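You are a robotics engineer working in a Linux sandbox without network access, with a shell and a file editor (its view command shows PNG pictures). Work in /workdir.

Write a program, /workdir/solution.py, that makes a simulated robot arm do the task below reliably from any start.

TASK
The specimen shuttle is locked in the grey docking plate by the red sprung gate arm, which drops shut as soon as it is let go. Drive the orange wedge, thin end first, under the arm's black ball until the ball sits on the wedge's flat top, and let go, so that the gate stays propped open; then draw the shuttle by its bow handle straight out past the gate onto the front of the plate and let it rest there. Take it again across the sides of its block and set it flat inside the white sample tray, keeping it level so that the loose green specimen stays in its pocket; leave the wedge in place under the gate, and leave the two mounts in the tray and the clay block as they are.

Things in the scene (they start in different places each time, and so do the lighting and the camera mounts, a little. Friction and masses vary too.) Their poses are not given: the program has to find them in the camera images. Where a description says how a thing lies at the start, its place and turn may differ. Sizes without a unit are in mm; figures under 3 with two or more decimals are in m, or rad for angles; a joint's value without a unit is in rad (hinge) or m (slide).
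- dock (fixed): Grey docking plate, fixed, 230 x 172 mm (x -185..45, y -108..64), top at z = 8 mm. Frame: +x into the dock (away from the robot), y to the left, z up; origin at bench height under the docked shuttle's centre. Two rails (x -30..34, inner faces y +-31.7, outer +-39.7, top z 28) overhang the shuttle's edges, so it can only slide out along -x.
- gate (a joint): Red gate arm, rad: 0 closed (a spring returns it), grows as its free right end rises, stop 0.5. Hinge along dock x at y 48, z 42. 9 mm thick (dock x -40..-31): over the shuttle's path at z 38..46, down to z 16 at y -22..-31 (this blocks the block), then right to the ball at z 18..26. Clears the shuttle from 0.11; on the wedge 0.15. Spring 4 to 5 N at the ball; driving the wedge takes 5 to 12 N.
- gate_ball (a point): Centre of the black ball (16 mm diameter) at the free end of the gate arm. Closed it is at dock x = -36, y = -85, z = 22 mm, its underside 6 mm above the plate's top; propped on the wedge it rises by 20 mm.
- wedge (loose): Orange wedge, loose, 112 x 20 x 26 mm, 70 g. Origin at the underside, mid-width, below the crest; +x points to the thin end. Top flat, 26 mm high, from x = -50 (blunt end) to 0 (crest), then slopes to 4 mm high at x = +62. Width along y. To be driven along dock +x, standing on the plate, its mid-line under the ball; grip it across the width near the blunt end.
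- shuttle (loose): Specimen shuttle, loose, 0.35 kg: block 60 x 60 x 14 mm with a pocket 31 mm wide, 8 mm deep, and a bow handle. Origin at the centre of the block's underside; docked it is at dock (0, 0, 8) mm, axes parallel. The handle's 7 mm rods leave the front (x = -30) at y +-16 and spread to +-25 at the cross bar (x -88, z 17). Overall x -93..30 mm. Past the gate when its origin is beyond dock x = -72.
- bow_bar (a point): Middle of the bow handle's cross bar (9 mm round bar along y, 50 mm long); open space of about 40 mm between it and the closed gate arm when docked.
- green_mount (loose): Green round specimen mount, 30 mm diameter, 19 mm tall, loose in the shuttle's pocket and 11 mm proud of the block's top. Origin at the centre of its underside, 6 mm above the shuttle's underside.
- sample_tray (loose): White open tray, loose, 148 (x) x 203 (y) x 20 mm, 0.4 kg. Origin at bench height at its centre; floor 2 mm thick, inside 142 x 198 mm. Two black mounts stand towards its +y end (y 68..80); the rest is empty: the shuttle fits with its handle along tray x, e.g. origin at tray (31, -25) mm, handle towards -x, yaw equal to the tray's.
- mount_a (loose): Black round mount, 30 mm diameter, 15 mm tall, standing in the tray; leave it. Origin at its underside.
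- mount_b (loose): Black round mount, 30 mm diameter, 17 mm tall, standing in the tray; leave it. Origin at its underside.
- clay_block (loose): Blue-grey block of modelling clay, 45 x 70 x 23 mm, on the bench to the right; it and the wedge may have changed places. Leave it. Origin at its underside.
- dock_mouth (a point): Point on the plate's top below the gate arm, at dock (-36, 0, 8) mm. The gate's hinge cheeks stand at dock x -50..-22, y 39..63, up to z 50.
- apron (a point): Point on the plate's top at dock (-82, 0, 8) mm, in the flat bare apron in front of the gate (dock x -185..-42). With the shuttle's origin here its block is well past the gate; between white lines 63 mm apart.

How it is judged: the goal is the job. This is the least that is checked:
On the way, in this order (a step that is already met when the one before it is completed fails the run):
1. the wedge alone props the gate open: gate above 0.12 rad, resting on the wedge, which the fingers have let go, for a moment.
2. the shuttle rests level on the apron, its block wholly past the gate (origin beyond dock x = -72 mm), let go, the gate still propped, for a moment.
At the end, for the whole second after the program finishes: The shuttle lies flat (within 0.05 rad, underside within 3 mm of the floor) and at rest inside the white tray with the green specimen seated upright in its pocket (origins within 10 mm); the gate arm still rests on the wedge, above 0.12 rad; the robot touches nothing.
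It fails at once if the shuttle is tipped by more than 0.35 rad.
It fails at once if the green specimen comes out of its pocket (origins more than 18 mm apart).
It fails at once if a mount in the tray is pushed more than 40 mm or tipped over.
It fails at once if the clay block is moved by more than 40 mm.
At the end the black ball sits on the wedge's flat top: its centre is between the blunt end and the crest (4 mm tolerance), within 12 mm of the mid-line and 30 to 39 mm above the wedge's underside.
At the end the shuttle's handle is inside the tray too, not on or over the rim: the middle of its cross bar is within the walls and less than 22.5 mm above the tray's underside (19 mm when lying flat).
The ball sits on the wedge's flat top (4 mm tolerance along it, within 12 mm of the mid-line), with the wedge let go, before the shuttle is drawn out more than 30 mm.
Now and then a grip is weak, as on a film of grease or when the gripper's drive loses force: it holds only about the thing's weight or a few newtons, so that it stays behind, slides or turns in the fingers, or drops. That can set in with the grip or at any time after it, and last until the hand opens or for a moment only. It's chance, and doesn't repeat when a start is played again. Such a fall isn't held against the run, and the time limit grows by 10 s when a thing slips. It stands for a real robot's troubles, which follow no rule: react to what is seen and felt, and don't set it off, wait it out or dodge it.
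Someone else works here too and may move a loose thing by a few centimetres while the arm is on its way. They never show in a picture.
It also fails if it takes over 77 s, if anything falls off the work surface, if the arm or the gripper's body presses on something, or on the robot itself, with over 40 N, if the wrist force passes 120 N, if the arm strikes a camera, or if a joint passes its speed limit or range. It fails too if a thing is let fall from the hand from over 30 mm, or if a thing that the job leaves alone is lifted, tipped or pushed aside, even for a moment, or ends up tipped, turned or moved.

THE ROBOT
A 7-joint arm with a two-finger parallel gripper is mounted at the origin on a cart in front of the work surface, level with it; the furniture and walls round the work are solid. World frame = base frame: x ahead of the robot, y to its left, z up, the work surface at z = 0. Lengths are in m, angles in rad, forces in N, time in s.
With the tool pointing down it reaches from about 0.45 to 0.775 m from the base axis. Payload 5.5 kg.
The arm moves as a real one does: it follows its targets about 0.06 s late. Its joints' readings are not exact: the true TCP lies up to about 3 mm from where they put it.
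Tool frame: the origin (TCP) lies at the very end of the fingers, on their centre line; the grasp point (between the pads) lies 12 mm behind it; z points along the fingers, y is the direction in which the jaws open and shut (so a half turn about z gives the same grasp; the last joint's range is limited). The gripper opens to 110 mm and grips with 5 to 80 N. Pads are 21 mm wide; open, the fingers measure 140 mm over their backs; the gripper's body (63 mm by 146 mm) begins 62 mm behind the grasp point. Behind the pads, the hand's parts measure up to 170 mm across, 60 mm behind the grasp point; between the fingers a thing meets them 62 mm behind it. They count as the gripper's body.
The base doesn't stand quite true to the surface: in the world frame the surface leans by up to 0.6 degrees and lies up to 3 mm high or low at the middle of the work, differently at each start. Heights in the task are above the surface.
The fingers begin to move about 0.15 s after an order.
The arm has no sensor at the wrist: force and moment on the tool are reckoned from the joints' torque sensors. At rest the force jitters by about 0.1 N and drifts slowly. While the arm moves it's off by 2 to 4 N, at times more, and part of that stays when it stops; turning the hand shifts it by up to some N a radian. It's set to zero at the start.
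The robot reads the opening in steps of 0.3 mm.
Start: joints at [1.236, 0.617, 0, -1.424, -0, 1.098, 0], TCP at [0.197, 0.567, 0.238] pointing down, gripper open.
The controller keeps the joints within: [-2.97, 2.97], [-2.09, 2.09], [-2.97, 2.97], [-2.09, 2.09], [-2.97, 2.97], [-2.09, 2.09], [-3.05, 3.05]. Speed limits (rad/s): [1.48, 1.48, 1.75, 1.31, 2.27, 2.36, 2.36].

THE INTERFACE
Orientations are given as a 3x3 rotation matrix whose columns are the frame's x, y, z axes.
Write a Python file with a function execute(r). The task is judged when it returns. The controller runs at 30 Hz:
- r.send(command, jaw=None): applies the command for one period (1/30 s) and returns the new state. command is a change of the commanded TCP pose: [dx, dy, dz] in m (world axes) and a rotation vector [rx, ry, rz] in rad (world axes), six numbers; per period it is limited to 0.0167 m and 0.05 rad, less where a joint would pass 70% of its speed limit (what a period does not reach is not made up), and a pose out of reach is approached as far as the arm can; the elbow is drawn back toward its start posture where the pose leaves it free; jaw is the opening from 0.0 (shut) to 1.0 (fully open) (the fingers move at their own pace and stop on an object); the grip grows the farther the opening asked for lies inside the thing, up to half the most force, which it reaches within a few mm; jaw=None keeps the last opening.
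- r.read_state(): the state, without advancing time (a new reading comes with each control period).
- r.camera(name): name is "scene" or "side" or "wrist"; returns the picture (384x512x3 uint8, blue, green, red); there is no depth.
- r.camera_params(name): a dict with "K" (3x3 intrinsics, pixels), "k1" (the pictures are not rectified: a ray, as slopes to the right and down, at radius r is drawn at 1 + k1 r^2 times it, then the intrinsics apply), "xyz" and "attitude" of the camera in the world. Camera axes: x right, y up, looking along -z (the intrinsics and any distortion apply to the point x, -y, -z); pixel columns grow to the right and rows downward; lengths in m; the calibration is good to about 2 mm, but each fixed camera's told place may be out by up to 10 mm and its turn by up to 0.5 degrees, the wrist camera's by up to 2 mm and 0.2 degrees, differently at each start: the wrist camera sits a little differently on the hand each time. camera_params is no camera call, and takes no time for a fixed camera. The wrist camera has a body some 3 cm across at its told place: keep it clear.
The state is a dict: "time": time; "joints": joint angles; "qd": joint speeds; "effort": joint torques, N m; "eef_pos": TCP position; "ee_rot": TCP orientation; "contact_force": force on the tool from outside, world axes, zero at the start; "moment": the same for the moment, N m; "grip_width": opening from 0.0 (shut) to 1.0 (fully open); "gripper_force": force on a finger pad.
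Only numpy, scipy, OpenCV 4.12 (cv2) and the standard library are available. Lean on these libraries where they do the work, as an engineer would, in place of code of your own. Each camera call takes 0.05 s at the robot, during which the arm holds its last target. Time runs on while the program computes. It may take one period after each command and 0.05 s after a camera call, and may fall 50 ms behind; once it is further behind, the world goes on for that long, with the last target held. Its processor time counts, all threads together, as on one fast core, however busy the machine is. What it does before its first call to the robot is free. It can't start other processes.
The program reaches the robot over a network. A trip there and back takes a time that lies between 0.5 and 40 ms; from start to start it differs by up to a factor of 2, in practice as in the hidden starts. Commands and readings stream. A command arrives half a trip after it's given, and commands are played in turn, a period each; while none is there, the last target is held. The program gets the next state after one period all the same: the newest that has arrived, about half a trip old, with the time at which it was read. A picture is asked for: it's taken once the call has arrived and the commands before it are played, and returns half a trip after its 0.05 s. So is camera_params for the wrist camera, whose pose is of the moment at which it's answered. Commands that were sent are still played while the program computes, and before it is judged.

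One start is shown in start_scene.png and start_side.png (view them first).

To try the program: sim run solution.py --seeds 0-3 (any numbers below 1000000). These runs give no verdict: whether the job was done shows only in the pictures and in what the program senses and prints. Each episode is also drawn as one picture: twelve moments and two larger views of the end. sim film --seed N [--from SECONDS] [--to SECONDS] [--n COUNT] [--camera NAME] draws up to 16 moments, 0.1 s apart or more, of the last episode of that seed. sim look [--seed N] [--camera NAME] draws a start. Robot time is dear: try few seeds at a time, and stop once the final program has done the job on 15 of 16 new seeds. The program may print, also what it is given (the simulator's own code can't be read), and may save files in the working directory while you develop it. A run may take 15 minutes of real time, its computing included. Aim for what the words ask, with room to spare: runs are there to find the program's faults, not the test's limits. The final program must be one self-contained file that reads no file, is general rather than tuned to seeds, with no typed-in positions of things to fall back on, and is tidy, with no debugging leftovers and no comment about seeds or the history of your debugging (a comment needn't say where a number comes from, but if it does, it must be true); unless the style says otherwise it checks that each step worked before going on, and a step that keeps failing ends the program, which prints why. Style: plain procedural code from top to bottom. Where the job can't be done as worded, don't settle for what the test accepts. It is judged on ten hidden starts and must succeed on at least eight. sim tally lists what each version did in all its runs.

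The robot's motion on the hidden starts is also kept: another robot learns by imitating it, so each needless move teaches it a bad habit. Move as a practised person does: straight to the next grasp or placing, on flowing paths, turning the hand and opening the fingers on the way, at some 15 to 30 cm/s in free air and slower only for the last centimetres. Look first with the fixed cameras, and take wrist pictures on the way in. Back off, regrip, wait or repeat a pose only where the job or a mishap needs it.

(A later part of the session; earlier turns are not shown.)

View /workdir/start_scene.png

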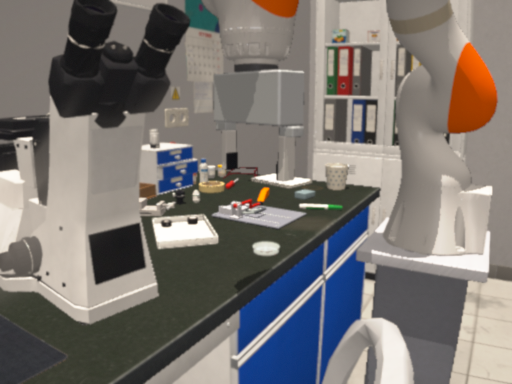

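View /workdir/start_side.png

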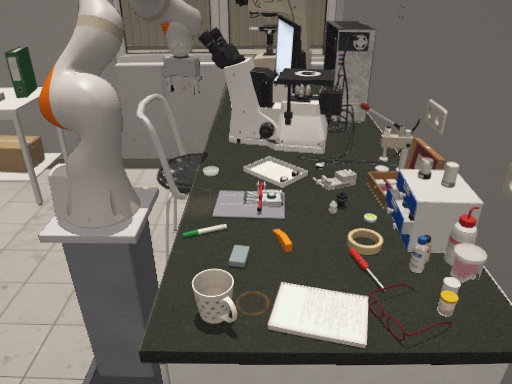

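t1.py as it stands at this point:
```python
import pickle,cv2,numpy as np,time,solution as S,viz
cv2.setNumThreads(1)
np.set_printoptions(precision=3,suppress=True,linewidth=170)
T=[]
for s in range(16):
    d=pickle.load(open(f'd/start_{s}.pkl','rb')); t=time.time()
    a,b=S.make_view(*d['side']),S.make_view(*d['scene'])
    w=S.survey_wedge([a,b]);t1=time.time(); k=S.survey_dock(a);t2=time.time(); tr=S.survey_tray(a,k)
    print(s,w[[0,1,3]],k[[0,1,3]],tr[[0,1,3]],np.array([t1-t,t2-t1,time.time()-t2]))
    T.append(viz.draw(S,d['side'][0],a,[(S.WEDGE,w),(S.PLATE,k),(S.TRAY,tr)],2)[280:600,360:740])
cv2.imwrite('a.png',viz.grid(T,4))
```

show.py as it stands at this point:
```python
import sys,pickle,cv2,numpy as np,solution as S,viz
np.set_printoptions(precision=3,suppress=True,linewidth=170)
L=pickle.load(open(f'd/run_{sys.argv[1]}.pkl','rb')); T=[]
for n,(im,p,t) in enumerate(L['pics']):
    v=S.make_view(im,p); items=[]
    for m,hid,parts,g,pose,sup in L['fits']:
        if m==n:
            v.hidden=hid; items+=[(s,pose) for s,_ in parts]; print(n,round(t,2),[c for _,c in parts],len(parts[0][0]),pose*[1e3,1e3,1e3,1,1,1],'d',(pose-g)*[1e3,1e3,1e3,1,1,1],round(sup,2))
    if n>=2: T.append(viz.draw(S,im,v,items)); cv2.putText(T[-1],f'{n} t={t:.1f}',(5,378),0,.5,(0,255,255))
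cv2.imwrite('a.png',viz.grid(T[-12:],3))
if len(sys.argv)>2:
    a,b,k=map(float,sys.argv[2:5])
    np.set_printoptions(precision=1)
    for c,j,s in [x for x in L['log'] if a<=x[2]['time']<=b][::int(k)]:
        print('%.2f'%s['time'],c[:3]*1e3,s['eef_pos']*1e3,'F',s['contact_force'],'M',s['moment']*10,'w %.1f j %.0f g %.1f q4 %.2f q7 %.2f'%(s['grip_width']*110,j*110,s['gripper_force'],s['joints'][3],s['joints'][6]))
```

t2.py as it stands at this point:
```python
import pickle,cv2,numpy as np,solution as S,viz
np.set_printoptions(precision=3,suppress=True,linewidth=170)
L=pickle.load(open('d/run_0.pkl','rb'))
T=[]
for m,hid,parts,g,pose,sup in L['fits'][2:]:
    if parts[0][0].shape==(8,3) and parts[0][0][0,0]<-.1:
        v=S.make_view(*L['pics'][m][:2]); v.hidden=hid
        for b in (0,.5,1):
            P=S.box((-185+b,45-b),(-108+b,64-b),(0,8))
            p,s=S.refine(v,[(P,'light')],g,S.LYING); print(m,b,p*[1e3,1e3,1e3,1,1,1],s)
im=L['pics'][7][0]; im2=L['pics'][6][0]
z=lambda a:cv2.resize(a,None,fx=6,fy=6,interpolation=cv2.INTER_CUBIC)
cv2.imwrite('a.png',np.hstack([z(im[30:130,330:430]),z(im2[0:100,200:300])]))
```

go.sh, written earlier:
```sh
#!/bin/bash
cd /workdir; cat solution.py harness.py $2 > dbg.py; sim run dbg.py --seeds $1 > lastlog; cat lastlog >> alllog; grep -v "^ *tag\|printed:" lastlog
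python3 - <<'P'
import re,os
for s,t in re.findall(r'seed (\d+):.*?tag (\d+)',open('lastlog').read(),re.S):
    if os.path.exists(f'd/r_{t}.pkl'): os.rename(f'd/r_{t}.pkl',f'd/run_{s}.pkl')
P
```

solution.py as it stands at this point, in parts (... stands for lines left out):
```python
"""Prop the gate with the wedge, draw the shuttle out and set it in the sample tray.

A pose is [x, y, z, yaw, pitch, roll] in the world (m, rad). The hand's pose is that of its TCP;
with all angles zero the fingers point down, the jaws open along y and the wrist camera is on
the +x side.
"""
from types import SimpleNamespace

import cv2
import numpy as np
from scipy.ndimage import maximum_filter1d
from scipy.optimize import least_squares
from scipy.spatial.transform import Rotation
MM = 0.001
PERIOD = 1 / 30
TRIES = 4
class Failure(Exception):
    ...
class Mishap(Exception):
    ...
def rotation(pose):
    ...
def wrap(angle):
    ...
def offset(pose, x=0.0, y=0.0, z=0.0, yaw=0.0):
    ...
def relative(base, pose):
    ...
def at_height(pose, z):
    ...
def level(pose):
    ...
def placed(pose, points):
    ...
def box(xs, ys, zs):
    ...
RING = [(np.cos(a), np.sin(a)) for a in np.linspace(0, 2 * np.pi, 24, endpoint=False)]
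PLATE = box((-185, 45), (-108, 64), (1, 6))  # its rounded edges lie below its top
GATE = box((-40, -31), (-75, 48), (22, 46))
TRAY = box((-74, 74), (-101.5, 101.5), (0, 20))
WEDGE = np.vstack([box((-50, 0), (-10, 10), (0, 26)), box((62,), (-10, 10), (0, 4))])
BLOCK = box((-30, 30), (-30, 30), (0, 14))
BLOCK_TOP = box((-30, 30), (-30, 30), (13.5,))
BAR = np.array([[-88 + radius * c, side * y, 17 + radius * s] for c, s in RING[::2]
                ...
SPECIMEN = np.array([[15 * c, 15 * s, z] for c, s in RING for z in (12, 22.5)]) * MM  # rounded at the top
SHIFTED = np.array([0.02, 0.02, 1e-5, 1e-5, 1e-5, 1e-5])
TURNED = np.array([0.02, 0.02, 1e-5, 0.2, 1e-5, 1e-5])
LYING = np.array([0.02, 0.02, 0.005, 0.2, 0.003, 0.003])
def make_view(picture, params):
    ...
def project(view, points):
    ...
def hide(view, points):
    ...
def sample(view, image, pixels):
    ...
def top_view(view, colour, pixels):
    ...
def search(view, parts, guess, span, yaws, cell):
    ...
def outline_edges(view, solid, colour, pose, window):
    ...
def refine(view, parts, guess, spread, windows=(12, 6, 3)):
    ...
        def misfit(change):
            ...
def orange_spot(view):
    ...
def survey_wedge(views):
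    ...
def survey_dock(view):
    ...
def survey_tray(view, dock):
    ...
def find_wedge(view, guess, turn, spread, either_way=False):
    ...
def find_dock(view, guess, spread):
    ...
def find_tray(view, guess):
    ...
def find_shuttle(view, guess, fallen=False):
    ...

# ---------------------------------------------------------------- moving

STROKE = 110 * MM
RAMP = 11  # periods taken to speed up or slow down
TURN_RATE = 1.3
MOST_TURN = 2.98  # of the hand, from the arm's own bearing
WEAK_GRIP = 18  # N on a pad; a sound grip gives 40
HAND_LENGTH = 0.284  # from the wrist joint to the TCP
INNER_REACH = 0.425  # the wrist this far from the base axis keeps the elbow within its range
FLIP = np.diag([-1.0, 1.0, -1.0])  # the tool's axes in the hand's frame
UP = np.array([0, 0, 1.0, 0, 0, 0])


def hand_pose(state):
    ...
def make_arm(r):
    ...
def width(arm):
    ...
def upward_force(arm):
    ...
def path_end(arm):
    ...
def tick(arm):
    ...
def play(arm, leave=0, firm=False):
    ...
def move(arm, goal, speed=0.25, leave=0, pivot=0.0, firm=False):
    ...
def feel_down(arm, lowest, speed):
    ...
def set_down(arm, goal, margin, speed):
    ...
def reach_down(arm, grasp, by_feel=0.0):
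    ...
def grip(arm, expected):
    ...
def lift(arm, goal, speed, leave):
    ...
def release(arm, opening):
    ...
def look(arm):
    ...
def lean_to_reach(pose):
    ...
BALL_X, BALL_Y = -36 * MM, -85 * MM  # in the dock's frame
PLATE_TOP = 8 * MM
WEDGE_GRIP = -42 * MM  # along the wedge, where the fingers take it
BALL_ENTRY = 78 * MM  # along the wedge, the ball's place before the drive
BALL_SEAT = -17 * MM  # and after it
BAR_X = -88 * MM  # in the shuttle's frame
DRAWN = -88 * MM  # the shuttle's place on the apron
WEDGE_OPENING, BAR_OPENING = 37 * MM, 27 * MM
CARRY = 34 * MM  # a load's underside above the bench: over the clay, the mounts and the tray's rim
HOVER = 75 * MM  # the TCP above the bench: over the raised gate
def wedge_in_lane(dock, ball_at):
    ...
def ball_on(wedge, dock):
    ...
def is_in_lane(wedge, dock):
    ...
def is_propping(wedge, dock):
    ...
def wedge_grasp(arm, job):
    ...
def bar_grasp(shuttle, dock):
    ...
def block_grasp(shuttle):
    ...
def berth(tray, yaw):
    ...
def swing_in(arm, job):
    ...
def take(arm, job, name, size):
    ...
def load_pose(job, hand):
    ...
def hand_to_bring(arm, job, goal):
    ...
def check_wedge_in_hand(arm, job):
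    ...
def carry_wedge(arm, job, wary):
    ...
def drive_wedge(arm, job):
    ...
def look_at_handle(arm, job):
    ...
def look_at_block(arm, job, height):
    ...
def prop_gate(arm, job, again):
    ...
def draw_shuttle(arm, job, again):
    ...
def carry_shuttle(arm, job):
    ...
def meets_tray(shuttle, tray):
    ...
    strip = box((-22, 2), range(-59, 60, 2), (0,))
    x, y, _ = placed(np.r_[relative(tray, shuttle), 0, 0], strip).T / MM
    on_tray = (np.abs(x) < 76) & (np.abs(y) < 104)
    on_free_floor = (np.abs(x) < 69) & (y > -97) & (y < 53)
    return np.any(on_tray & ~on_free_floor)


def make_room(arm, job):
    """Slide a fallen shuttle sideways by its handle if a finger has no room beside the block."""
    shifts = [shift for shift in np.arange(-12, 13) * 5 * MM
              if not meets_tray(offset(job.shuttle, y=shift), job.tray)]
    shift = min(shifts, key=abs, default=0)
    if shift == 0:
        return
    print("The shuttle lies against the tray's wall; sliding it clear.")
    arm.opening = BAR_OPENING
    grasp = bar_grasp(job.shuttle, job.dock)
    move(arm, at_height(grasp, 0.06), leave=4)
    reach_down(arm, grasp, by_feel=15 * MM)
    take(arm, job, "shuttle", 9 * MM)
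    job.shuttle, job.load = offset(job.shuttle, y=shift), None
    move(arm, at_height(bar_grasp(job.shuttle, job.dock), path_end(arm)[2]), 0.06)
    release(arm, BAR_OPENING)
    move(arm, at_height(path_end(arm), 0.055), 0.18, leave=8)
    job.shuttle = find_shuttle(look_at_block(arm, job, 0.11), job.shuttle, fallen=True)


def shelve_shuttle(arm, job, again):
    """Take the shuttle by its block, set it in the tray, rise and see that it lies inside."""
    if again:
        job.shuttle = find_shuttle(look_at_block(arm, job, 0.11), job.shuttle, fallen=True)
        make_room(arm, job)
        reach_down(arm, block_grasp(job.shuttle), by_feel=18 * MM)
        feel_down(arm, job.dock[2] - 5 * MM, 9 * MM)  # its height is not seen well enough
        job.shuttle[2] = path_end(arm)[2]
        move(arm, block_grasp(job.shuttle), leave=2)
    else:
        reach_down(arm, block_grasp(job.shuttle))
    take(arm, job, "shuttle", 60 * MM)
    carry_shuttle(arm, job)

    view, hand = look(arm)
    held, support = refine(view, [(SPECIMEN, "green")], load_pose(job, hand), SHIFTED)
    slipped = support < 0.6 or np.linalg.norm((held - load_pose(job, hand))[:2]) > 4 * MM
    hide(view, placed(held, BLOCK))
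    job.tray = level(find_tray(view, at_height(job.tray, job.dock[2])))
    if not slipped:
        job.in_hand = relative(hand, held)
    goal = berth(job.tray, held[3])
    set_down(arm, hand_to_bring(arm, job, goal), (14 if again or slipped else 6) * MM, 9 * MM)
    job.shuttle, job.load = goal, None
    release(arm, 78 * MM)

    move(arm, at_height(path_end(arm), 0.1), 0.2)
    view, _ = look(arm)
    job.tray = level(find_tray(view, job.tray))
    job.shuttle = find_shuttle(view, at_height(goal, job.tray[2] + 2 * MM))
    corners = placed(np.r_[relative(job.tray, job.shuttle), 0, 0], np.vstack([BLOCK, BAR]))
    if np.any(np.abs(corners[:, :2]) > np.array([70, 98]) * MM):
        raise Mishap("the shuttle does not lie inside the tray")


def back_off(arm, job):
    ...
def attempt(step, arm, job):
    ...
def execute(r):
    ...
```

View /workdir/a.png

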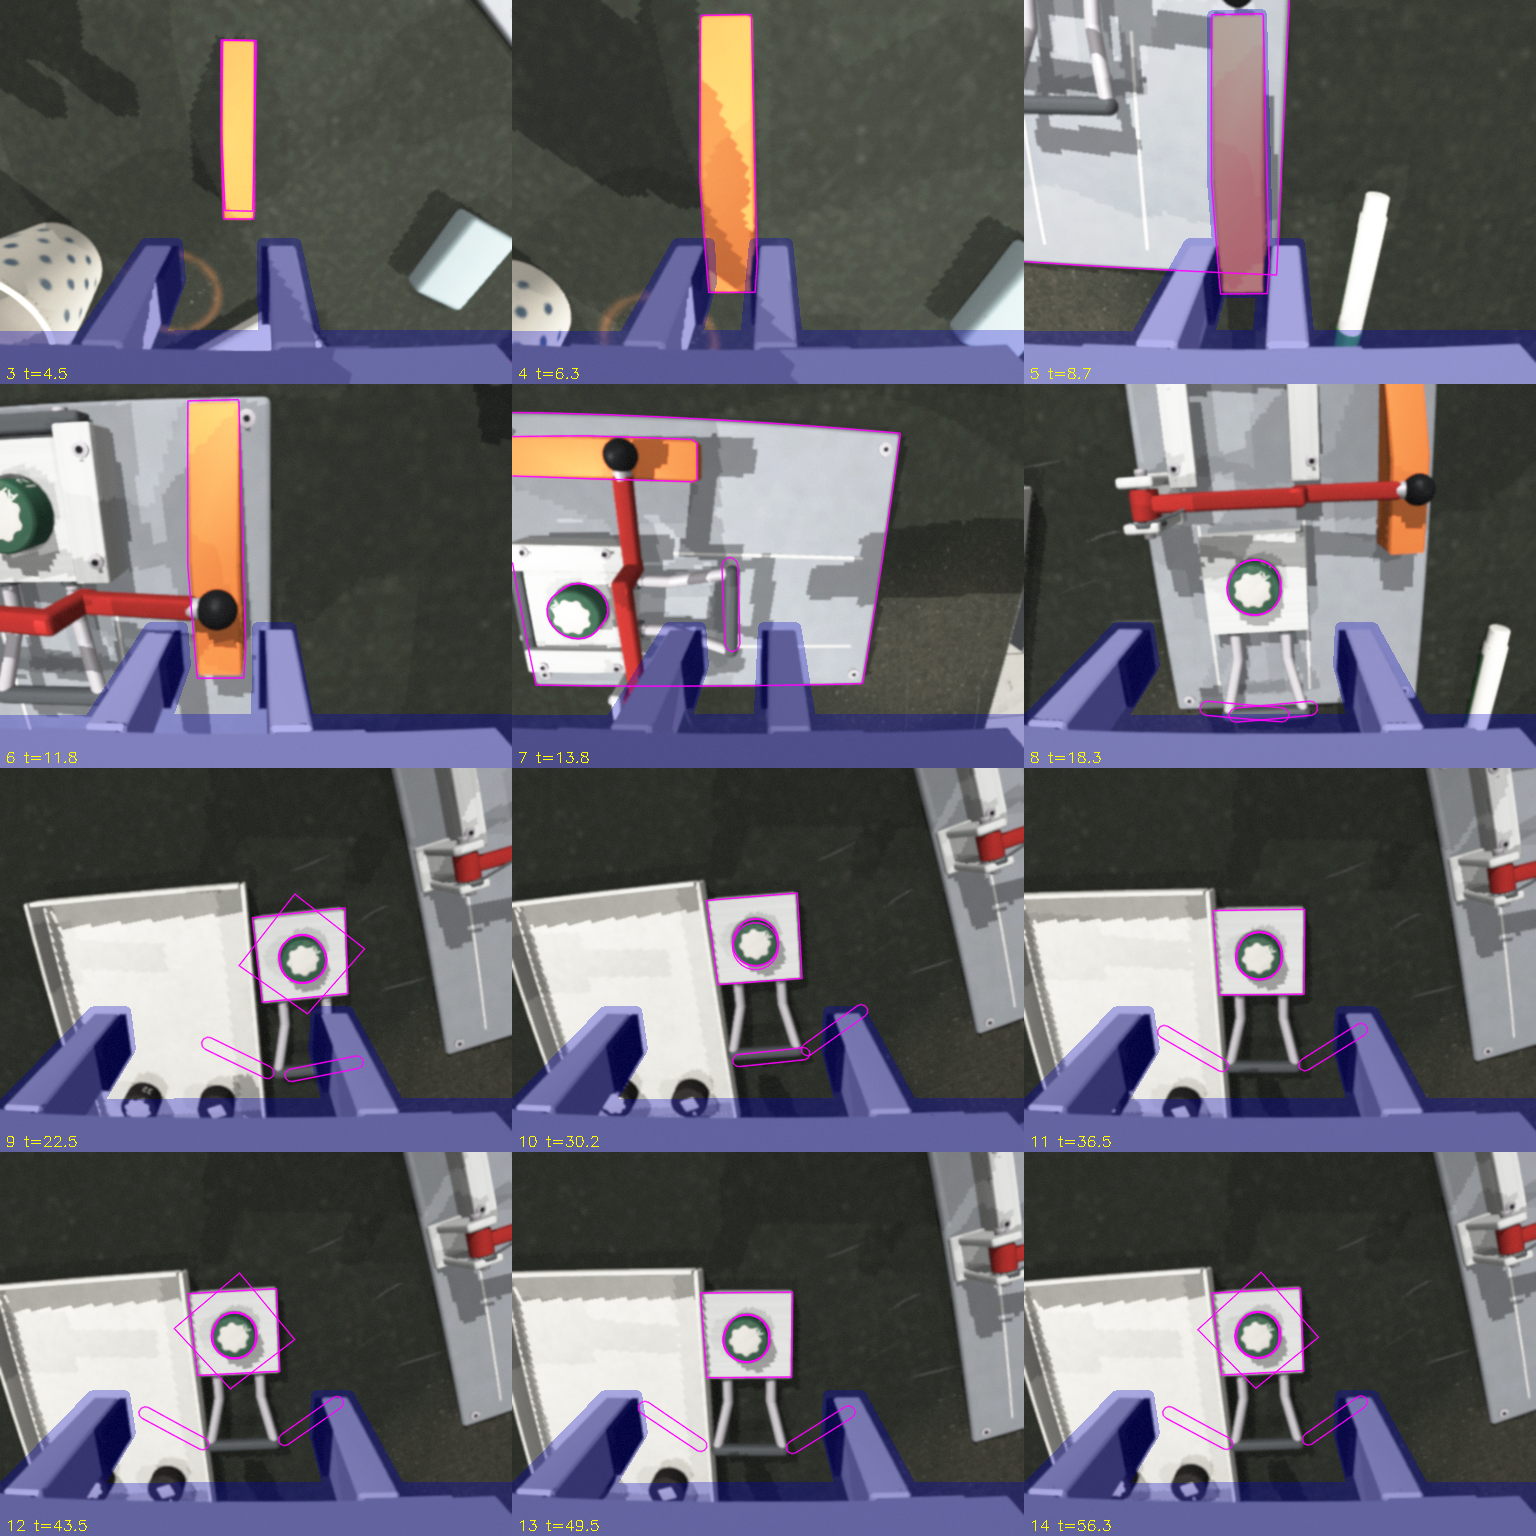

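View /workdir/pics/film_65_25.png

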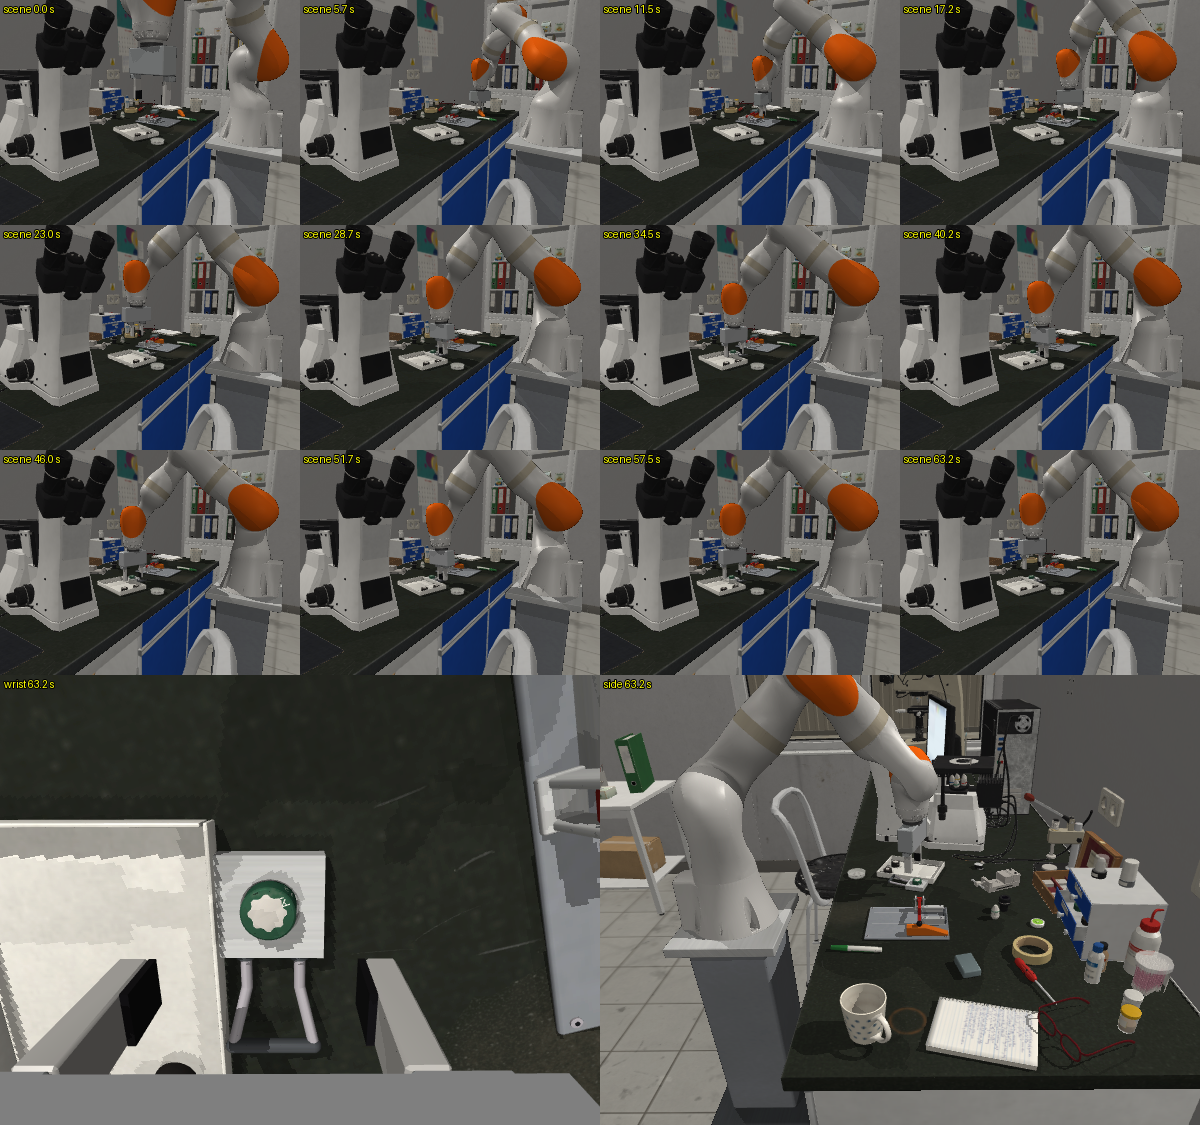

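```bash
cd /workdir && cat > t1.py <<'E'
import pickle,numpy as np,solution as S
np.set_printoptions(precision=3,suppress=True)
L=pickle.load(open('d/run_25.pkl','rb'))
tray=np.array([.4977-.0046,.2348-.0245,0,1.149,0,0])
for n in (9,10,11):
    im,p,t=L['pics'][n]; v=S.make_view(im,p); v.hidden=[f for f in L['fits'] if f[0]==n][0][1]
    try: print(S.find_tray(v,tray))
    except Exception as e: print(e)
import glob
for f in sorted(glob.glob('d/run_*.pkl')):
    L=pickle.load(open(f,'rb')); F=L['fits']
    tr=[x for x in F if x[2][0][1]=='light' and abs(x[2][0][0][0,0]+.074)<1e-4]
    dk=[x for x in F if x[2][0][1]=='light' and x[2][0][0][0,0]<-.1]
    if len(tr)>1: print(f,'dock err',(dk[1][4]-dk[0][4])[:2]*1e3,'tray err',(tr[1][4]-tr[0][4])[:4]*[1e3,1e3,1e3,1])
E
python3 t1.py; python3 show.py 3 9 18 4 | tail -80
```

```text
[ 0.494  0.243 -0.002  1.303  0.     0.001]
the tray is not seen
the tray is not seen
d/run_0.pkl dock err [-0.568 -7.212] tray err [  2.018 -13.32    2.554   0.003]
d/run_1.pkl dock err [-6.342 12.701] tray err [-11.749  11.99   -2.962   0.021]
d/run_11.pkl dock err [ -2.885 -12.39 ] tray err [ -1.45  -13.119  -4.198   0.   ]
d/run_14.pkl dock err [5.453 2.183] tray err [ 4.547 11.615 -0.855 -0.012]
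d/run_2.pkl dock err [ -6.952 -21.005] tray err [-10.017 -27.056  -0.436   3.135]
d/run_20.pkl dock err [-0.828  8.869] tray err [-0.662 15.487 -0.762  3.136]
d/run_23.pkl dock err [  7.905 -12.683] tray err [11.139 -8.526  1.741 -0.006]
d/run_24.pkl dock err [ 1.752 13.015] tray err [ 1.718 12.166  1.425 -0.002]
d/run_26.pkl dock err [ 5.204 -1.68 ] tray err [ 3.117  5.582 -3.108  0.014]
d/run_27.pkl dock err [ -4.074 -13.586] tray err [ -6.322 -16.223   2.477   3.156]
d/run_3.pkl dock err [-4.749 10.735] tray err [-10.44   24.292  -2.543   3.138]
d/run_4.pkl dock err [ 2.473 -4.364] tray err [  5.182 -10.068  -1.057   0.011]
d/run_7.pkl dock err [  6.546 -18.481] tray err [  8.014 -43.067   2.786  -0.02 ]
d/run_8.pkl dock err [-3.729 10.498] tray err [-6.893 14.711  0.303  0.019]
5 9.82 ['light'] 8 [623.466  13.403  -3.705   0.022  -0.      0.   ] d [-3.903 -2.363 -0.     0.     0.     0.   ] 0.83
6 11.83 ['orange'] 12 [555.599 -73.199   5.966   0.036  -0.      0.   ] d [ 1.148 -0.026 -0.     0.014 -0.     0.   ] 0.9
7 13.82 ['orange'] 12 [555.551 -74.06    5.966   0.029  -0.      0.   ] d [-0.769  0.43  -0.     0.008 -0.     0.   ] 0.9
8 16.13 ['orange'] 12 [606.058 -72.56    6.366   0.036  -0.      0.   ] d [-0.262 -0.57   0.     0.014 -0.     0.   ] 0.9
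9 18.15 ['light'] 8 [626.247  16.196  -0.957   0.029  -0.005   0.001] d [ 2.781  2.792  2.747  0.008 -0.005  0.001] 0.83
9 18.15 ['green', 'dark'] 48 [625.221  15.774   7.043   0.031  -0.      0.   ] d [-0.149  0.007  0.     0.01  -0.    -0.   ] 0.77
9 18.15 ['orange'] 12 [607.63  -70.378   7.043   0.036  -0.      0.   ] d [-0.928 -0.318  0.     0.    -0.    -0.   ] 0.91
10 22.69 ['green', 'dark'] 48 [537.108  11.83    7.042   0.005  -0.     -0.   ] d [ 0.823  0.219 -0.001  0.026 -0.    -0.   ] 0.35
10 22.69 ['green', 'dark'] 48 [536.838  11.843   7.043  -0.098  -0.      0.   ] d [ 0.553  0.232 -0.     0.073 -0.     0.   ] 0.21
10 22.69 ['green'] 48 [536.715  11.802   7.043   0.029  -0.      0.   ] d [ 0.43   0.192  0.     0.    -0.     0.   ] 0.9
11 27.33 ['green'] 48 [509.705 285.793  33.043  -0.946   0.      0.   ] d [-1.081  0.366  0.    -0.     0.     0.   ] 0.67
11 27.33 ['light'] 8 [506.322 345.847  -2.543   5.285  -0.      0.   ] d [-2.691 -1.443 -1.586 -0.004 -0.     0.   ] 0.98
12 29.85 ['light'] 8 [507.052 346.297  -1.044   5.28   -0.001   0.002] d [ 0.73  -2.55   1.499 -0.005 -0.001  0.002] 0.98
12 29.85 ['green', 'dark'] 48 [503.694 307.11    0.956  -0.991  -0.     -0.   ] d [ 1.636 -1.799 -0.     0.007 -0.    -0.   ] 0.81
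9.00 [-0.6  3.4  0. ] [ 471.9 -159.2   44.8] F [ 1.  -2.3 -3.4] M [-1.  -1.2  0.9] w 19.3 j 16 g 40.0 q4 -1.83 q7 -1.50
9.13 [-0.3  3.6  0. ] [ 469.6 -145.6   44.8] F [-0.5 -3.5 -2. ] M [-2.3  0.2  1.2] w 19.3 j 16 g 40.0 q4 -1.85 q7 -1.35
9.27 [-0.1  3.7  0. ] [ 468.3 -131.2   44.8] F [-1.5 -3.7 -3.4] M [-2.2  0.2  1.2] w 19.3 j 16 g 40.0 q4 -1.87 q7 -1.19
9.40 [0.2 3.9 0. ] [ 467.9 -116.2   44.8] F [ 0.5 -3.5 -3.7] M [-2.  -1.5  1.5] w 19.3 j 16 g 40.0 q4 -1.88 q7 -1.03
9.53 [0.4 3.9 0. ] [ 468.5 -100.8   44.8] F [ 0.5 -2.9 -1.3] M [-1.9 -0.4  1.1] w 19.3 j 16 g 40.0 q4 -1.89 q7 -0.87
9.67 [0.5 2.9 0. ] [470.3 -85.2  44.8] F [ 0.4 -2.7 -2.8] M [-1.9 -0.9  1.3] w 19.3 j 16 g 40.0 q4 -1.89 q7 -0.71
9.88 [ 0.1  0.5 -0.2] [472.5 -72.9  44.8] F [-0.1 -4.2 -3. ] M [-2.8 -0.6  1.4] w 19.3 j 16 g 40.0 q4 -1.89 q7 -0.58
10.02 [-0.1 -0.3 -1.9] [472.8 -71.6  43.5] F [ 0.2 -1.8 -0.4] M [-1.2 -0.2  0.9] w 19.3 j 16 g 40.0 q4 -1.89 q7 -0.55
10.15 [-0.1 -0.4 -2.8] [472.6 -72.6  36. ] F [-0.  -3.7 -0.9] M [-2.4 -0.   1.5] w 19.3 j 16 g 40.0 q4 -1.89 q7 -0.56
10.28 [-0.  -0.1 -0.9] [472.1 -74.1  25.7] F [-1.3 -5.3  0.5] M [-3.7 -2.5  1.7] w 19.3 j 16 g 40.0 q4 -1.89 q7 -0.59
10.42 [ 0.   0.  -0.2] [472.  -74.6  21.9] F [-2.7 -3.4 -0.2] M [-2.7 -2.3  1. ] w 19.3 j 16 g 40.0 q4 -1.89 q7 -0.59
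10.55 [ 0.   0.  -0.2] [472.1 -74.6  21.2] F [-2.7 -2.9  0.4] M [-2.3 -1.9  1. ] w 19.3 j 16 g 40.0 q4 -1.89 q7 -0.58
10.68 [ 0.   0.  -0.2] [472.1 -74.6  20.5] F [-2.6 -2.8  0.2] M [-1.9 -2.2  1.2] w 19.3 j 16 g 40.0 q4 -1.89 q7 -0.56
10.82 [0. 0. 1.] [472.1 -74.6  19.9] F [-7.3 -3.1 18.9] M [-3.3  7.3  1.2] w 19.3 j 16 g 40.0 q4 -1.89 q7 -0.56
10.95 [0.1 0.  0. ] [472.2 -74.6  20.5] F [-1.3 -2.7  0.1] M [-2.2 -3.5  1. ] w 19.3 j 16 g 40.0 q4 -1.89 q7 -0.55
11.08 [1.5 0.  0. ] [473.  -74.5  20.5] F [-2.4 -2.5  0. ] M [-1.9 -1.7  1.1] w 19.3 j 16 g 40.0 q4 -1.89 q7 -0.53
11.22 [2.6 0.1 0. ] [479.1 -74.4  20.5] F [-2.2 -4.1  1.2] M [-2.8 -1.6  1.7] w 19.3 j 16 g 40.0 q4 -1.87 q7 -0.52
11.35 [2.6 0.1 0. ] [489.3 -74.2  20.5] F [-2.9 -2.2 -0.1] M [-2.   0.9  0.9] w 19.3 j 16 g 40.0 q4 -1.84 q7 -0.50
11.48 [2.6 0.1 0. ] [499.2 -73.9  20.4] F [-9.  -2.4 -1. ] M [-2.3  9.1  1. ] w 19.3 j 16 g 40.0 q4 -1.81 q7 -0.48
11.62 [0.7 0.  0. ] [509.2 -73.7  20.4] F [-6.  -2.6  0.8] M [-2.3  7.8  1. ] w 19.3 j 37 g 40.0 q4 -1.78 q7 -0.46
11.75 [0. 0. 0.] [512.6 -73.7  20.4] F [-0.8 -2.8 -3.1] M [-2.  -0.8  1.2] w 29.6 j 37 g 0.0 q4 -1.77 q7 -0.45
11.97 [ 0.1 -0.1  0. ] [512.6 -73.7  20.5] F [-1.2 -2.7 -3.1] M [-2.  -0.5  1.2] w 36.9 j 37 g 0.0 q4 -1.77 q7 -0.43
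12.10 [ 0.1 -0.1  0. ] [513.1 -74.2  20.5] F [-1.3 -2.9 -3.3] M [-2.1 -0.5  1.3] w 36.9 j 37 g 0.0 q4 -1.76 q7 -0.42
12.23 [0. 0. 0.] [513.6 -74.7  20.5] F [-0.8 -2.8 -3.4] M [-1.9 -0.9  1.1] w 36.9 j 16 g 0.0 q4 -1.76 q7 -0.41
12.37 [0. 0. 0.] [513.6 -74.7  20.5] F [-0.8 -2.8 -3.3] M [-2.  -0.8  1.2] w 26.0 j 16 g 0.0 q4 -1.76 q7 -0.40
12.50 [0. 0. 0.] [513.5 -74.7  20.5] F [-2.1 -2.4 -2.7] M [-1.2  1.3  1.4] w 19.6 j 16 g 40.0 q4 -1.76 q7 -0.40
12.63 [0.7 0.  0. ] [513.6 -74.7  20.4] F [-3.7 -2.2 -3. ] M [-1.   4.2  2. ] w 19.6 j 16 g 26.9 q4 -1.76 q7 -0.39
12.77 [2.2 0.1 0. ] [516.5 -74.5  20.4] F [-4.9 -2.1 -2.3] M [0.3 5.  2.8] w 19.6 j 16 g 21.9 q4 -1.75 q7 -0.37
12.90 [2.5 0.1 0. ] [525.  -74.1  20.4] F [-3.7  0.3 -3.2] M [2.6 3.8 2.5] w 19.6 j 16 g 21.9 q4 -1.73 q7 -0.36
13.03 [2.5 0.1 0. ] [535.1 -73.8  20.4] F [-2.7 -0.1 -3.4] M [2.5 3.1 2.3] w 19.6 j 16 g 21.9 q4 -1.69 q7 -0.34
13.17 [2.5 0.1 0. ] [545.3 -73.4  20.4] F [-3.2 -0.6 -2.2] M [1.6 4.  2.1] w 19.6 j 16 g 21.9 q4 -1.66 q7 -0.33
13.30 [1.9 0.1 0. ] [555.3 -73.1  20.4] F [-2.8 -1.1 -3.3] M [0.7 3.2 1.7] w 19.6 j 16 g 21.9 q4 -1.63 q7 -0.31
13.43 [0.3 0.  0. ] [562.4 -72.9  20.4] F [-0.9 -2.  -2.8] M [-0.4  2.3  1.7] w 19.6 j 16 g 21.9 q4 -1.60 q7 -0.30
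13.57 [0. 0. 0.] [564.1 -72.8  20.4] F [-1.6 -1.  -2.8] M [0.4 2.6 1.2] w 19.6 j 37 g 21.9 q4 -1.60 q7 -0.29
13.70 [0. 0. 0.] [564.2 -72.8  20.4] F [ 0.4 -2.  -2.5] M [-1.5 -1.4  0.8] w 22.5 j 37 g 0.0 q4 -1.60 q7 -0.28
13.92 [-0.6 -0.   0. ] [564.3 -72.9  20.5] F [ 0.3 -1.9 -2.6] M [-1.4 -1.2  0.8] w 36.9 j 37 g 0.0 q4 -1.60 q7 -0.28
14.05 [-3.4 -0.2  0. ] [561.  -73.1  20.5] F [ 0.8 -1.2 -2.4] M [-1.  -1.5  0.7] w 36.9 j 37 g 0.0 q4 -1.61 q7 -0.27
14.18 [-4.6 -0.2  0. ] [547.7 -73.7  20.4] F [ 1.1 -1.8 -1.3] M [-1.3 -1.2  0.7] w 36.9 j 37 g 0.0 q4 -1.65 q7 -0.28
14.32 [-3.4 -0.2  0. ] [529.7 -74.6  20.5] F [-0.7 -3.1 -3.2] M [-2.2 -0.9  1.2] w 36.9 j 37 g 0.0 q4 -1.71 q7 -0.28
14.45 [-0.6 -0.   0. ] [516.6 -75.2  20.5] F [-1.2 -4.2 -3. ] M [-2.9 -0.4  1.6] w 36.9 j 37 g 0.0 q4 -1.75 q7 -0.29
14.58 [0. 0. 0.] [513.6 -75.3  20.5] F [-1.9 -2.3 -2.6] M [-1.6  0.2  1. ] w 36.9 j 16 g 0.0 q4 -1.76 q7 -0.28
14.72 [0. 0. 0.] [513.6 -75.3  20.5] F [-2.5 -1.6 -2.7] M [-0.5  1.3  1.2] w 21.1 j 16 g 0.3 q4 -1.76 q7 -0.28
14.85 [0. 0. 0.] [513.5 -75.3  20.5] F [-3.2 -2.4 -1.6] M [-1.7  2.6  0.9] w 19.6 j 16 g 40.0 q4 -1.76 q7 -0.28
14.98 [1.1 0.  0. ] [513.6 -75.3  20.4] F [-10.4  -3.2   4.8] M [-3.1 15.3  1. ] w 19.6 j 16 g 40.0 q4 -1.76 q7 -0.27
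15.12 [2.4 0.1 0. ] [517.8 -75.1  20.5] F [-8.7 -4.6  2.4] M [-3.7 13.9  1.8] w 19.6 j 16 g 40.0 q4 -1.75 q7 -0.26
15.25 [2.5 0.1 0. ] [527.1 -74.6  20.6] F [-8.6 -3.3  6.5] M [-2.6 15.9  1.2] w 19.6 j 16 g 40.0 q4 -1.72 q7 -0.25
15.38 [2.5 0.1 0. ] [537.2 -74.2  20.7] F [-6.9 -3.6  1. ] M [-3.  13.2  1.3] w 19.6 j 16 g 40.0 q4 -1.69 q7 -0.24
15.52 [2.5 0.1 0. ] [547.6 -73.7  20.8] F [-2.  -3.8 -2.3] M [-3.2  5.9  1.1] w 19.6 j 16 g 40.0 q4 -1.65 q7 -0.24
15.65 [1.5 0.1 0. ] [557.4 -73.3  20.8] F [-1.9 -2.7  2.4] M [-2.7  5.6  0.5] w 19.6 j 16 g 40.0 q4 -1.62 q7 -0.23
15.78 [0.1 0.  0. ] [563.3 -73.   20.9] F [-1.  -3.6  3.7] M [-3.   6.5  0.9] w 19.6 j 16 g 40.0 q4 -1.60 q7 -0.22
15.92 [0. 0. 0.] [564.  -72.9  20.9] F [-1.8 -3.7  4.1] M [-2.7  6.7  1.2] w 19.6 j 37 g 40.0 q4 -1.60 q7 -0.22
16.05 [0. 0. 0.] [564.3 -72.9  20.9] F [ 2.8 -3.5 -1.8] M [-2.3 -2.5  1.3] w 29.6 j 37 g 0.0 q4 -1.60 q7 -0.21
16.27 [-0.1 -0.   1.4] [564.3 -72.9  21.2] F [ 2.2 -3.2 -2.3] M [-2.2 -2.   1.1] w 36.9 j 37 g 0.0 q4 -1.60 q7 -0.21
16.40 [-0.4 -0.   4.7] [563.5 -72.9  27.5] F [ 0.9 -3.8 -3.6] M [-2.5 -1.4  1.4] w 36.9 j 37 g 0.0 q4 -1.60 q7 -0.21
16.53 [-0.5 -0.   5.1] [561.9 -73.   45.5] F [-0.6 -2.4 -4.1] M [-1.8 -1.1  1. ] w 36.9 j 37 g 0.0 q4 -1.61 q7 -0.20
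16.67 [-0.3  0.6  2.3] [560.4 -72.8  65.3] F [-2.3 -4.1 -1.3] M [-2.8  0.3  1.7] w 36.9 j 27 g 0.0 q4 -1.62 q7 -0.20
16.80 [-0.4  1.9  0.1] [559.  -70.5  74.4] F [-1.2 -5.  -2.6] M [-3.6 -0.6  2. ] w 28.7 j 27 g 0.0 q4 -1.63 q7 -0.15
16.93 [-0.5  2.2  0. ] [557.  -63.2  75.1] F [-1.2 -2.4 -1.9] M [-2.   0.   1.2] w 27.2 j 27 g 0.0 q4 -1.64 q7 -0.03
17.07 [-0.5  2.2  0. ] [554.9 -54.4  75. ] F [ 1.  -3.6 -2.1] M [-2.8 -1.4  1.2] w 26.9 j 27 g 0.0 q4 -1.65 q7 0.11
17.20 [-0.5  2.2  0. ] [552.9 -45.7  75. ] F [ 0.7 -2.1 -1.7] M [-1.8 -0.8  0.5] w 26.9 j 27 g 0.0 q4 -1.66 q7 0.26
17.33 [-0.5  2.2  0. ] [550.9 -37.   75. ] F [-0.7 -3.8 -1.5] M [-2.8  0.2  1.2] w 26.9 j 27 g 0.0 q4 -1.66 q7 0.41
17.47 [-0.5  2.2  0. ] [548.8 -28.3  75. ] F [-0.5 -4.4 -3.3] M [-3.9 -0.3  1.2] w 26.9 j 27 g 0.0 q4 -1.67 q7 0.55
17.60 [-0.5  2.2  0. ] [546.8 -19.7  75. ] F [-0.4 -4.9 -1.6] M [-3.8 -0.   1. ] w 26.9 j 27 g 0.0 q4 -1.68 q7 0.70
17.73 [-0.5  2.2  0. ] [544.7 -11.   75. ] F [-0.2 -3.7 -1.8] M [-3.1  0.1  0.5] w 26.9 j 27 g 0.0 q4 -1.69 q7 0.86
17.87 [-0.5  2.2  0. ] [542.7  -2.3  75. ] F [-1.6 -2.5 -3.1] M [-3.   0.8  0.7] w 26.9 j 27 g 0.0 q4 -1.70 q7 1.01
18.00 [-0.4  1.6  0. ] [540.7   6.3  75. ] F [-2.  -3.9 -2.5] M [-3.5  1.4  0.7] w 26.9 j 27 g 0.0 q4 -1.70 q7 1.16
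```

```bash
cd /workdir && cat > t2.py <<'E'
import pickle,numpy as np,glob
for f in sorted(glob.glob('d/run_*.pkl')):
    L=pickle.load(open(f,'rb')); out=[]; cur=[]
    for c,j,s in L['log']:
        w=s['grip_width']*110; 
        if j is not None and 2.5<w-j*110<4.6 and np.abs(c).max()>1e-4 and s['gripper_force']>0: cur.append((s['time'],s['gripper_force'],w))
        elif cur and (w-j*110<1 or w-j*110>6):
            a=np.array(cur); out.append('t%.0f w%.0f min%.0f med%.0f n<32:%d'%(a[0,0],a[0,2],a[:,1].min(),np.median(a[:,1]),(a[:,1]<32).sum())); cur=[]
    print(f,' | '.join(out))
E
python3 t2.py
```

```text
d/run_0.pkl t5 w20 min40 med40 n<32:0 | t12 w8 min40 med40 n<32:0 | t17 w59 min40 med40 n<32:0
d/run_1.pkl t5 w20 min40 med40 n<32:0 | t14 w8 min40 med40 n<32:0 | t19 w59 min40 med40 n<32:0
d/run_11.pkl t6 w20 min40 med40 n<32:0 | t15 w20 min9 med9 n<32:41 | t18 w20 min40 med40 n<32:0 | t25 w20 min40 med40 n<32:0 | t29 w8 min40 med40 n<32:0 | t34 w59 min40 med40 n<32:0
d/run_14.pkl t6 w20 min40 med40 n<32:0 | t15 w8 min40 med40 n<32:0 | t20 w59 min40 med40 n<32:0
d/run_2.pkl t6 w20 min40 med40 n<32:0 | t14 w8 min40 med40 n<32:0 | t18 w59 min40 med40 n<32:0
d/run_20.pkl t6 w19 min40 med40 n<32:0 | t15 w8 min40 med40 n<32:0 | t19 w59 min40 med40 n<32:0 | t21 w59 min11 med25 n<32:1 | t27 w8 min40 med40 n<32:0 | t34 w59 min22 med22 n<32:8 | t41 w59 min34 med34 n<32:0
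d/run_21.pkl t6 w19 min40 med40 n<32:0 | t14 w8 min40 med40 n<32:0 | t19 w59 min40 med40 n<32:0 | t20 w59 min40 med40 n<32:0
d/run_22.pkl t6 w19 min40 med40 n<32:0 | t7 w19 min6 med23 n<32:1
d/run_23.pkl t5 w19 min40 med40 n<32:0 | t13 w8 min40 med40 n<32:0 | t18 w59 min40 med40 n<32:0 | t19 w59 min40 med40 n<32:0 | t24 w60 min39 med39 n<32:0
d/run_24.pkl t6 w20 min9 med40 n<32:6 | t13 w8 min40 med40 n<32:0 | t18 w59 min13 med13 n<32:7 | t23 w59 min40 med40 n<32:0
d/run_25.pkl t6 w19 min40 med40 n<32:0 | t15 w8 min40 med40 n<32:0 | t20 w59 min40 med40 n<32:0 | t21 w59 min40 med40 n<32:0 | t41 w8 min40 med40 n<32:0 | t54 w8 min40 med40 n<32:0
d/run_26.pkl t7 w19 min40 med40 n<32:0 | t8 w19 min40 med40 n<32:0 | t16 w8 min40 med40 n<32:0 | t21 w59 min40 med40 n<32:0 | t22 w59 min40 med40 n<32:0
d/run_27.pkl t5 w20 min40 med40 n<32:0 | t13 w8 min40 med40 n<32:0 | t18 w59 min40 med40 n<32:0
d/run_3.pkl t6 w20 min40 med40 n<32:0 | t7 w20 min22 med40 n<32:1 | t13 w20 min22 med22 n<32:26 | t15 w20 min40 med40 n<32:0 | t19 w8 min40 med40 n<32:0 | t24 w59 min40 med40 n<32:0 | t25 w59 min40 med40 n<32:0
d/run_4.pkl t6 w20 min40 med40 n<32:0 | t15 w8 min40 med40 n<32:0 | t20 w59 min40 med40 n<32:0
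d/run_7.pkl t6 w20 min40 med40 n<32:0 | t15 w8 min40 med40 n<32:0 | t20 w59 min18 med40 n<32:4
d/run_8.pkl t5 w20 min40 med40 n<32:0 | t12 w20 min40 med40 n<32:0 | t17 w8 min40 med40 n<32:0 | t22 w59 min30 med40 n<32:1
```

```bash
cd /workdir && python3 - <<'E'
s=open('solution.py').read()
s=s.replace("WEAK_GRIP = 18  #","WEAK_GRIP = 30  #")
old=s[s.index("def make_room"):s.index("    shift = min(shifts, key=abs, default=0)")]
new='''def is_in_tray(shuttle, tray):
    return np.all(np.abs(relative(tray, shuttle)[:2]) < TRAY[:, :2].max(0))


def make_room(arm, job):
    """Slide a fallen shuttle sideways by its handle if a finger has no room beside the block."""
    shifts = [shift for shift in np.arange(-12, 13) * 5 * MM
              if not meets_tray(offset(job.shuttle, y=shift), job.tray)
              and is_in_tray(offset(job.shuttle, y=shift), job.tray) == is_in_tray(job.shuttle, job.tray)]
'''
s=s.replace(old,new)
s=s.replace('''    if again:
        job.shuttle = find_shuttle(look_at_block(arm, job, 0.11), job.shuttle, fallen=True)
        make_room(arm, job)
''','''    if again:
        view = look_at_block(arm, job, 0.11)
        job.shuttle = find_shuttle(view, job.shuttle, fallen=True)
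        with suppress(Mishap):  # the fall may have shifted the tray, but it need not be in view
            job.tray = level(find_tray(view, job.tray))
        make_room(arm, job)
''')
s=s.replace("from types import SimpleNamespace","from contextlib import suppress\nfrom types import SimpleNamespace")
open('solution.py','w').write(s)
E
(echo _AT=22; cat f_sh.py) > f1.py; ./go.sh 25 f1.py
```

```text
seed 25: ran (40.94 s, 0.64 s of it while the program computed)
  peaks (forces smoothed over 0.04 s; joint_speed as a share of its limit): {'wrist_N': 26.58, 'joint_speed': 0.51}
    shelve_shuttle: the fingers lost their hold.
    The shuttle lies against the tray's wall; sliding it clear.
    Done: the gate is propped and the shuttle lies in the tray.
seed 25 drawn, picture: /workdir/pics/film_66_25.png
1 run
```

```bash
cd /workdir && python3 - <<'E'
s=open('solution.py').read()
s=s.replace('''        with suppress(Mishap):  # the fall may have shifted the tray, but it need not be in view
            job.tray = level(find_tray(view, job.tray))
''','''        if np.linalg.norm((job.shuttle - job.tray)[:2]) < 0.17:  # the fall may have shifted the tray
            with suppress(Mishap):
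                job.tray = level(find_tray(view, job.tray))
''')
open('solution.py','w').write(s)
E
awk 'length>110' solution.py; python3 -m pyflakes solution.py 2>&1 | head; sim run solution.py --seeds 100-103 | tee final.log
```

```text
seed 100: ran (25.68 s, 0.34 s of it while the program computed)
  peaks (forces smoothed over 0.04 s; joint_speed as a share of its limit): {'wrist_N': 15.68, 'joint_speed': 0.53}
  printed:
    Done: the gate is propped and the shuttle lies in the tray.
seed 101: ran (25.46 s, 0.29 s of it while the program computed)
  peaks (forces smoothed over 0.04 s; joint_speed as a share of its limit): {'wrist_N': 23.22, 'joint_speed': 0.52}
  printed:
    Done: the gate is propped and the shuttle lies in the tray.
seed 102: ran (24.97 s, 0.28 s of it while the program computed)
  peaks (forces smoothed over 0.04 s; joint_speed as a share of its limit): {'wrist_N': 22.57, 'joint_speed': 0.57}; upsets: ['wedge was moved 26 mm at 3.6 s']
  printed:
    Done: the gate is propped and the shuttle lies in the tray.
seed 103: ran (24.99 s, 0.33 s of it while the program computed)
  peaks (forces smoothed over 0.04 s; joint_speed as a share of its limit): {'wrist_N': 17.82, 'joint_speed': 0.54}; upsets: ['wedge was moved 18 mm at 3.2 s']
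  printed:
    Done: the gate is propped and the shuttle lies in the tray.
seed 100 drawn, picture: /workdir/pics/film_70_100.png
seed 101 drawn, picture: /workdir/pics/film_70_101.png
seed 102 drawn, picture: /workdir/pics/film_70_102.png
seed 103 drawn, picture: /workdir/pics/film_70_103.png
4 run
```

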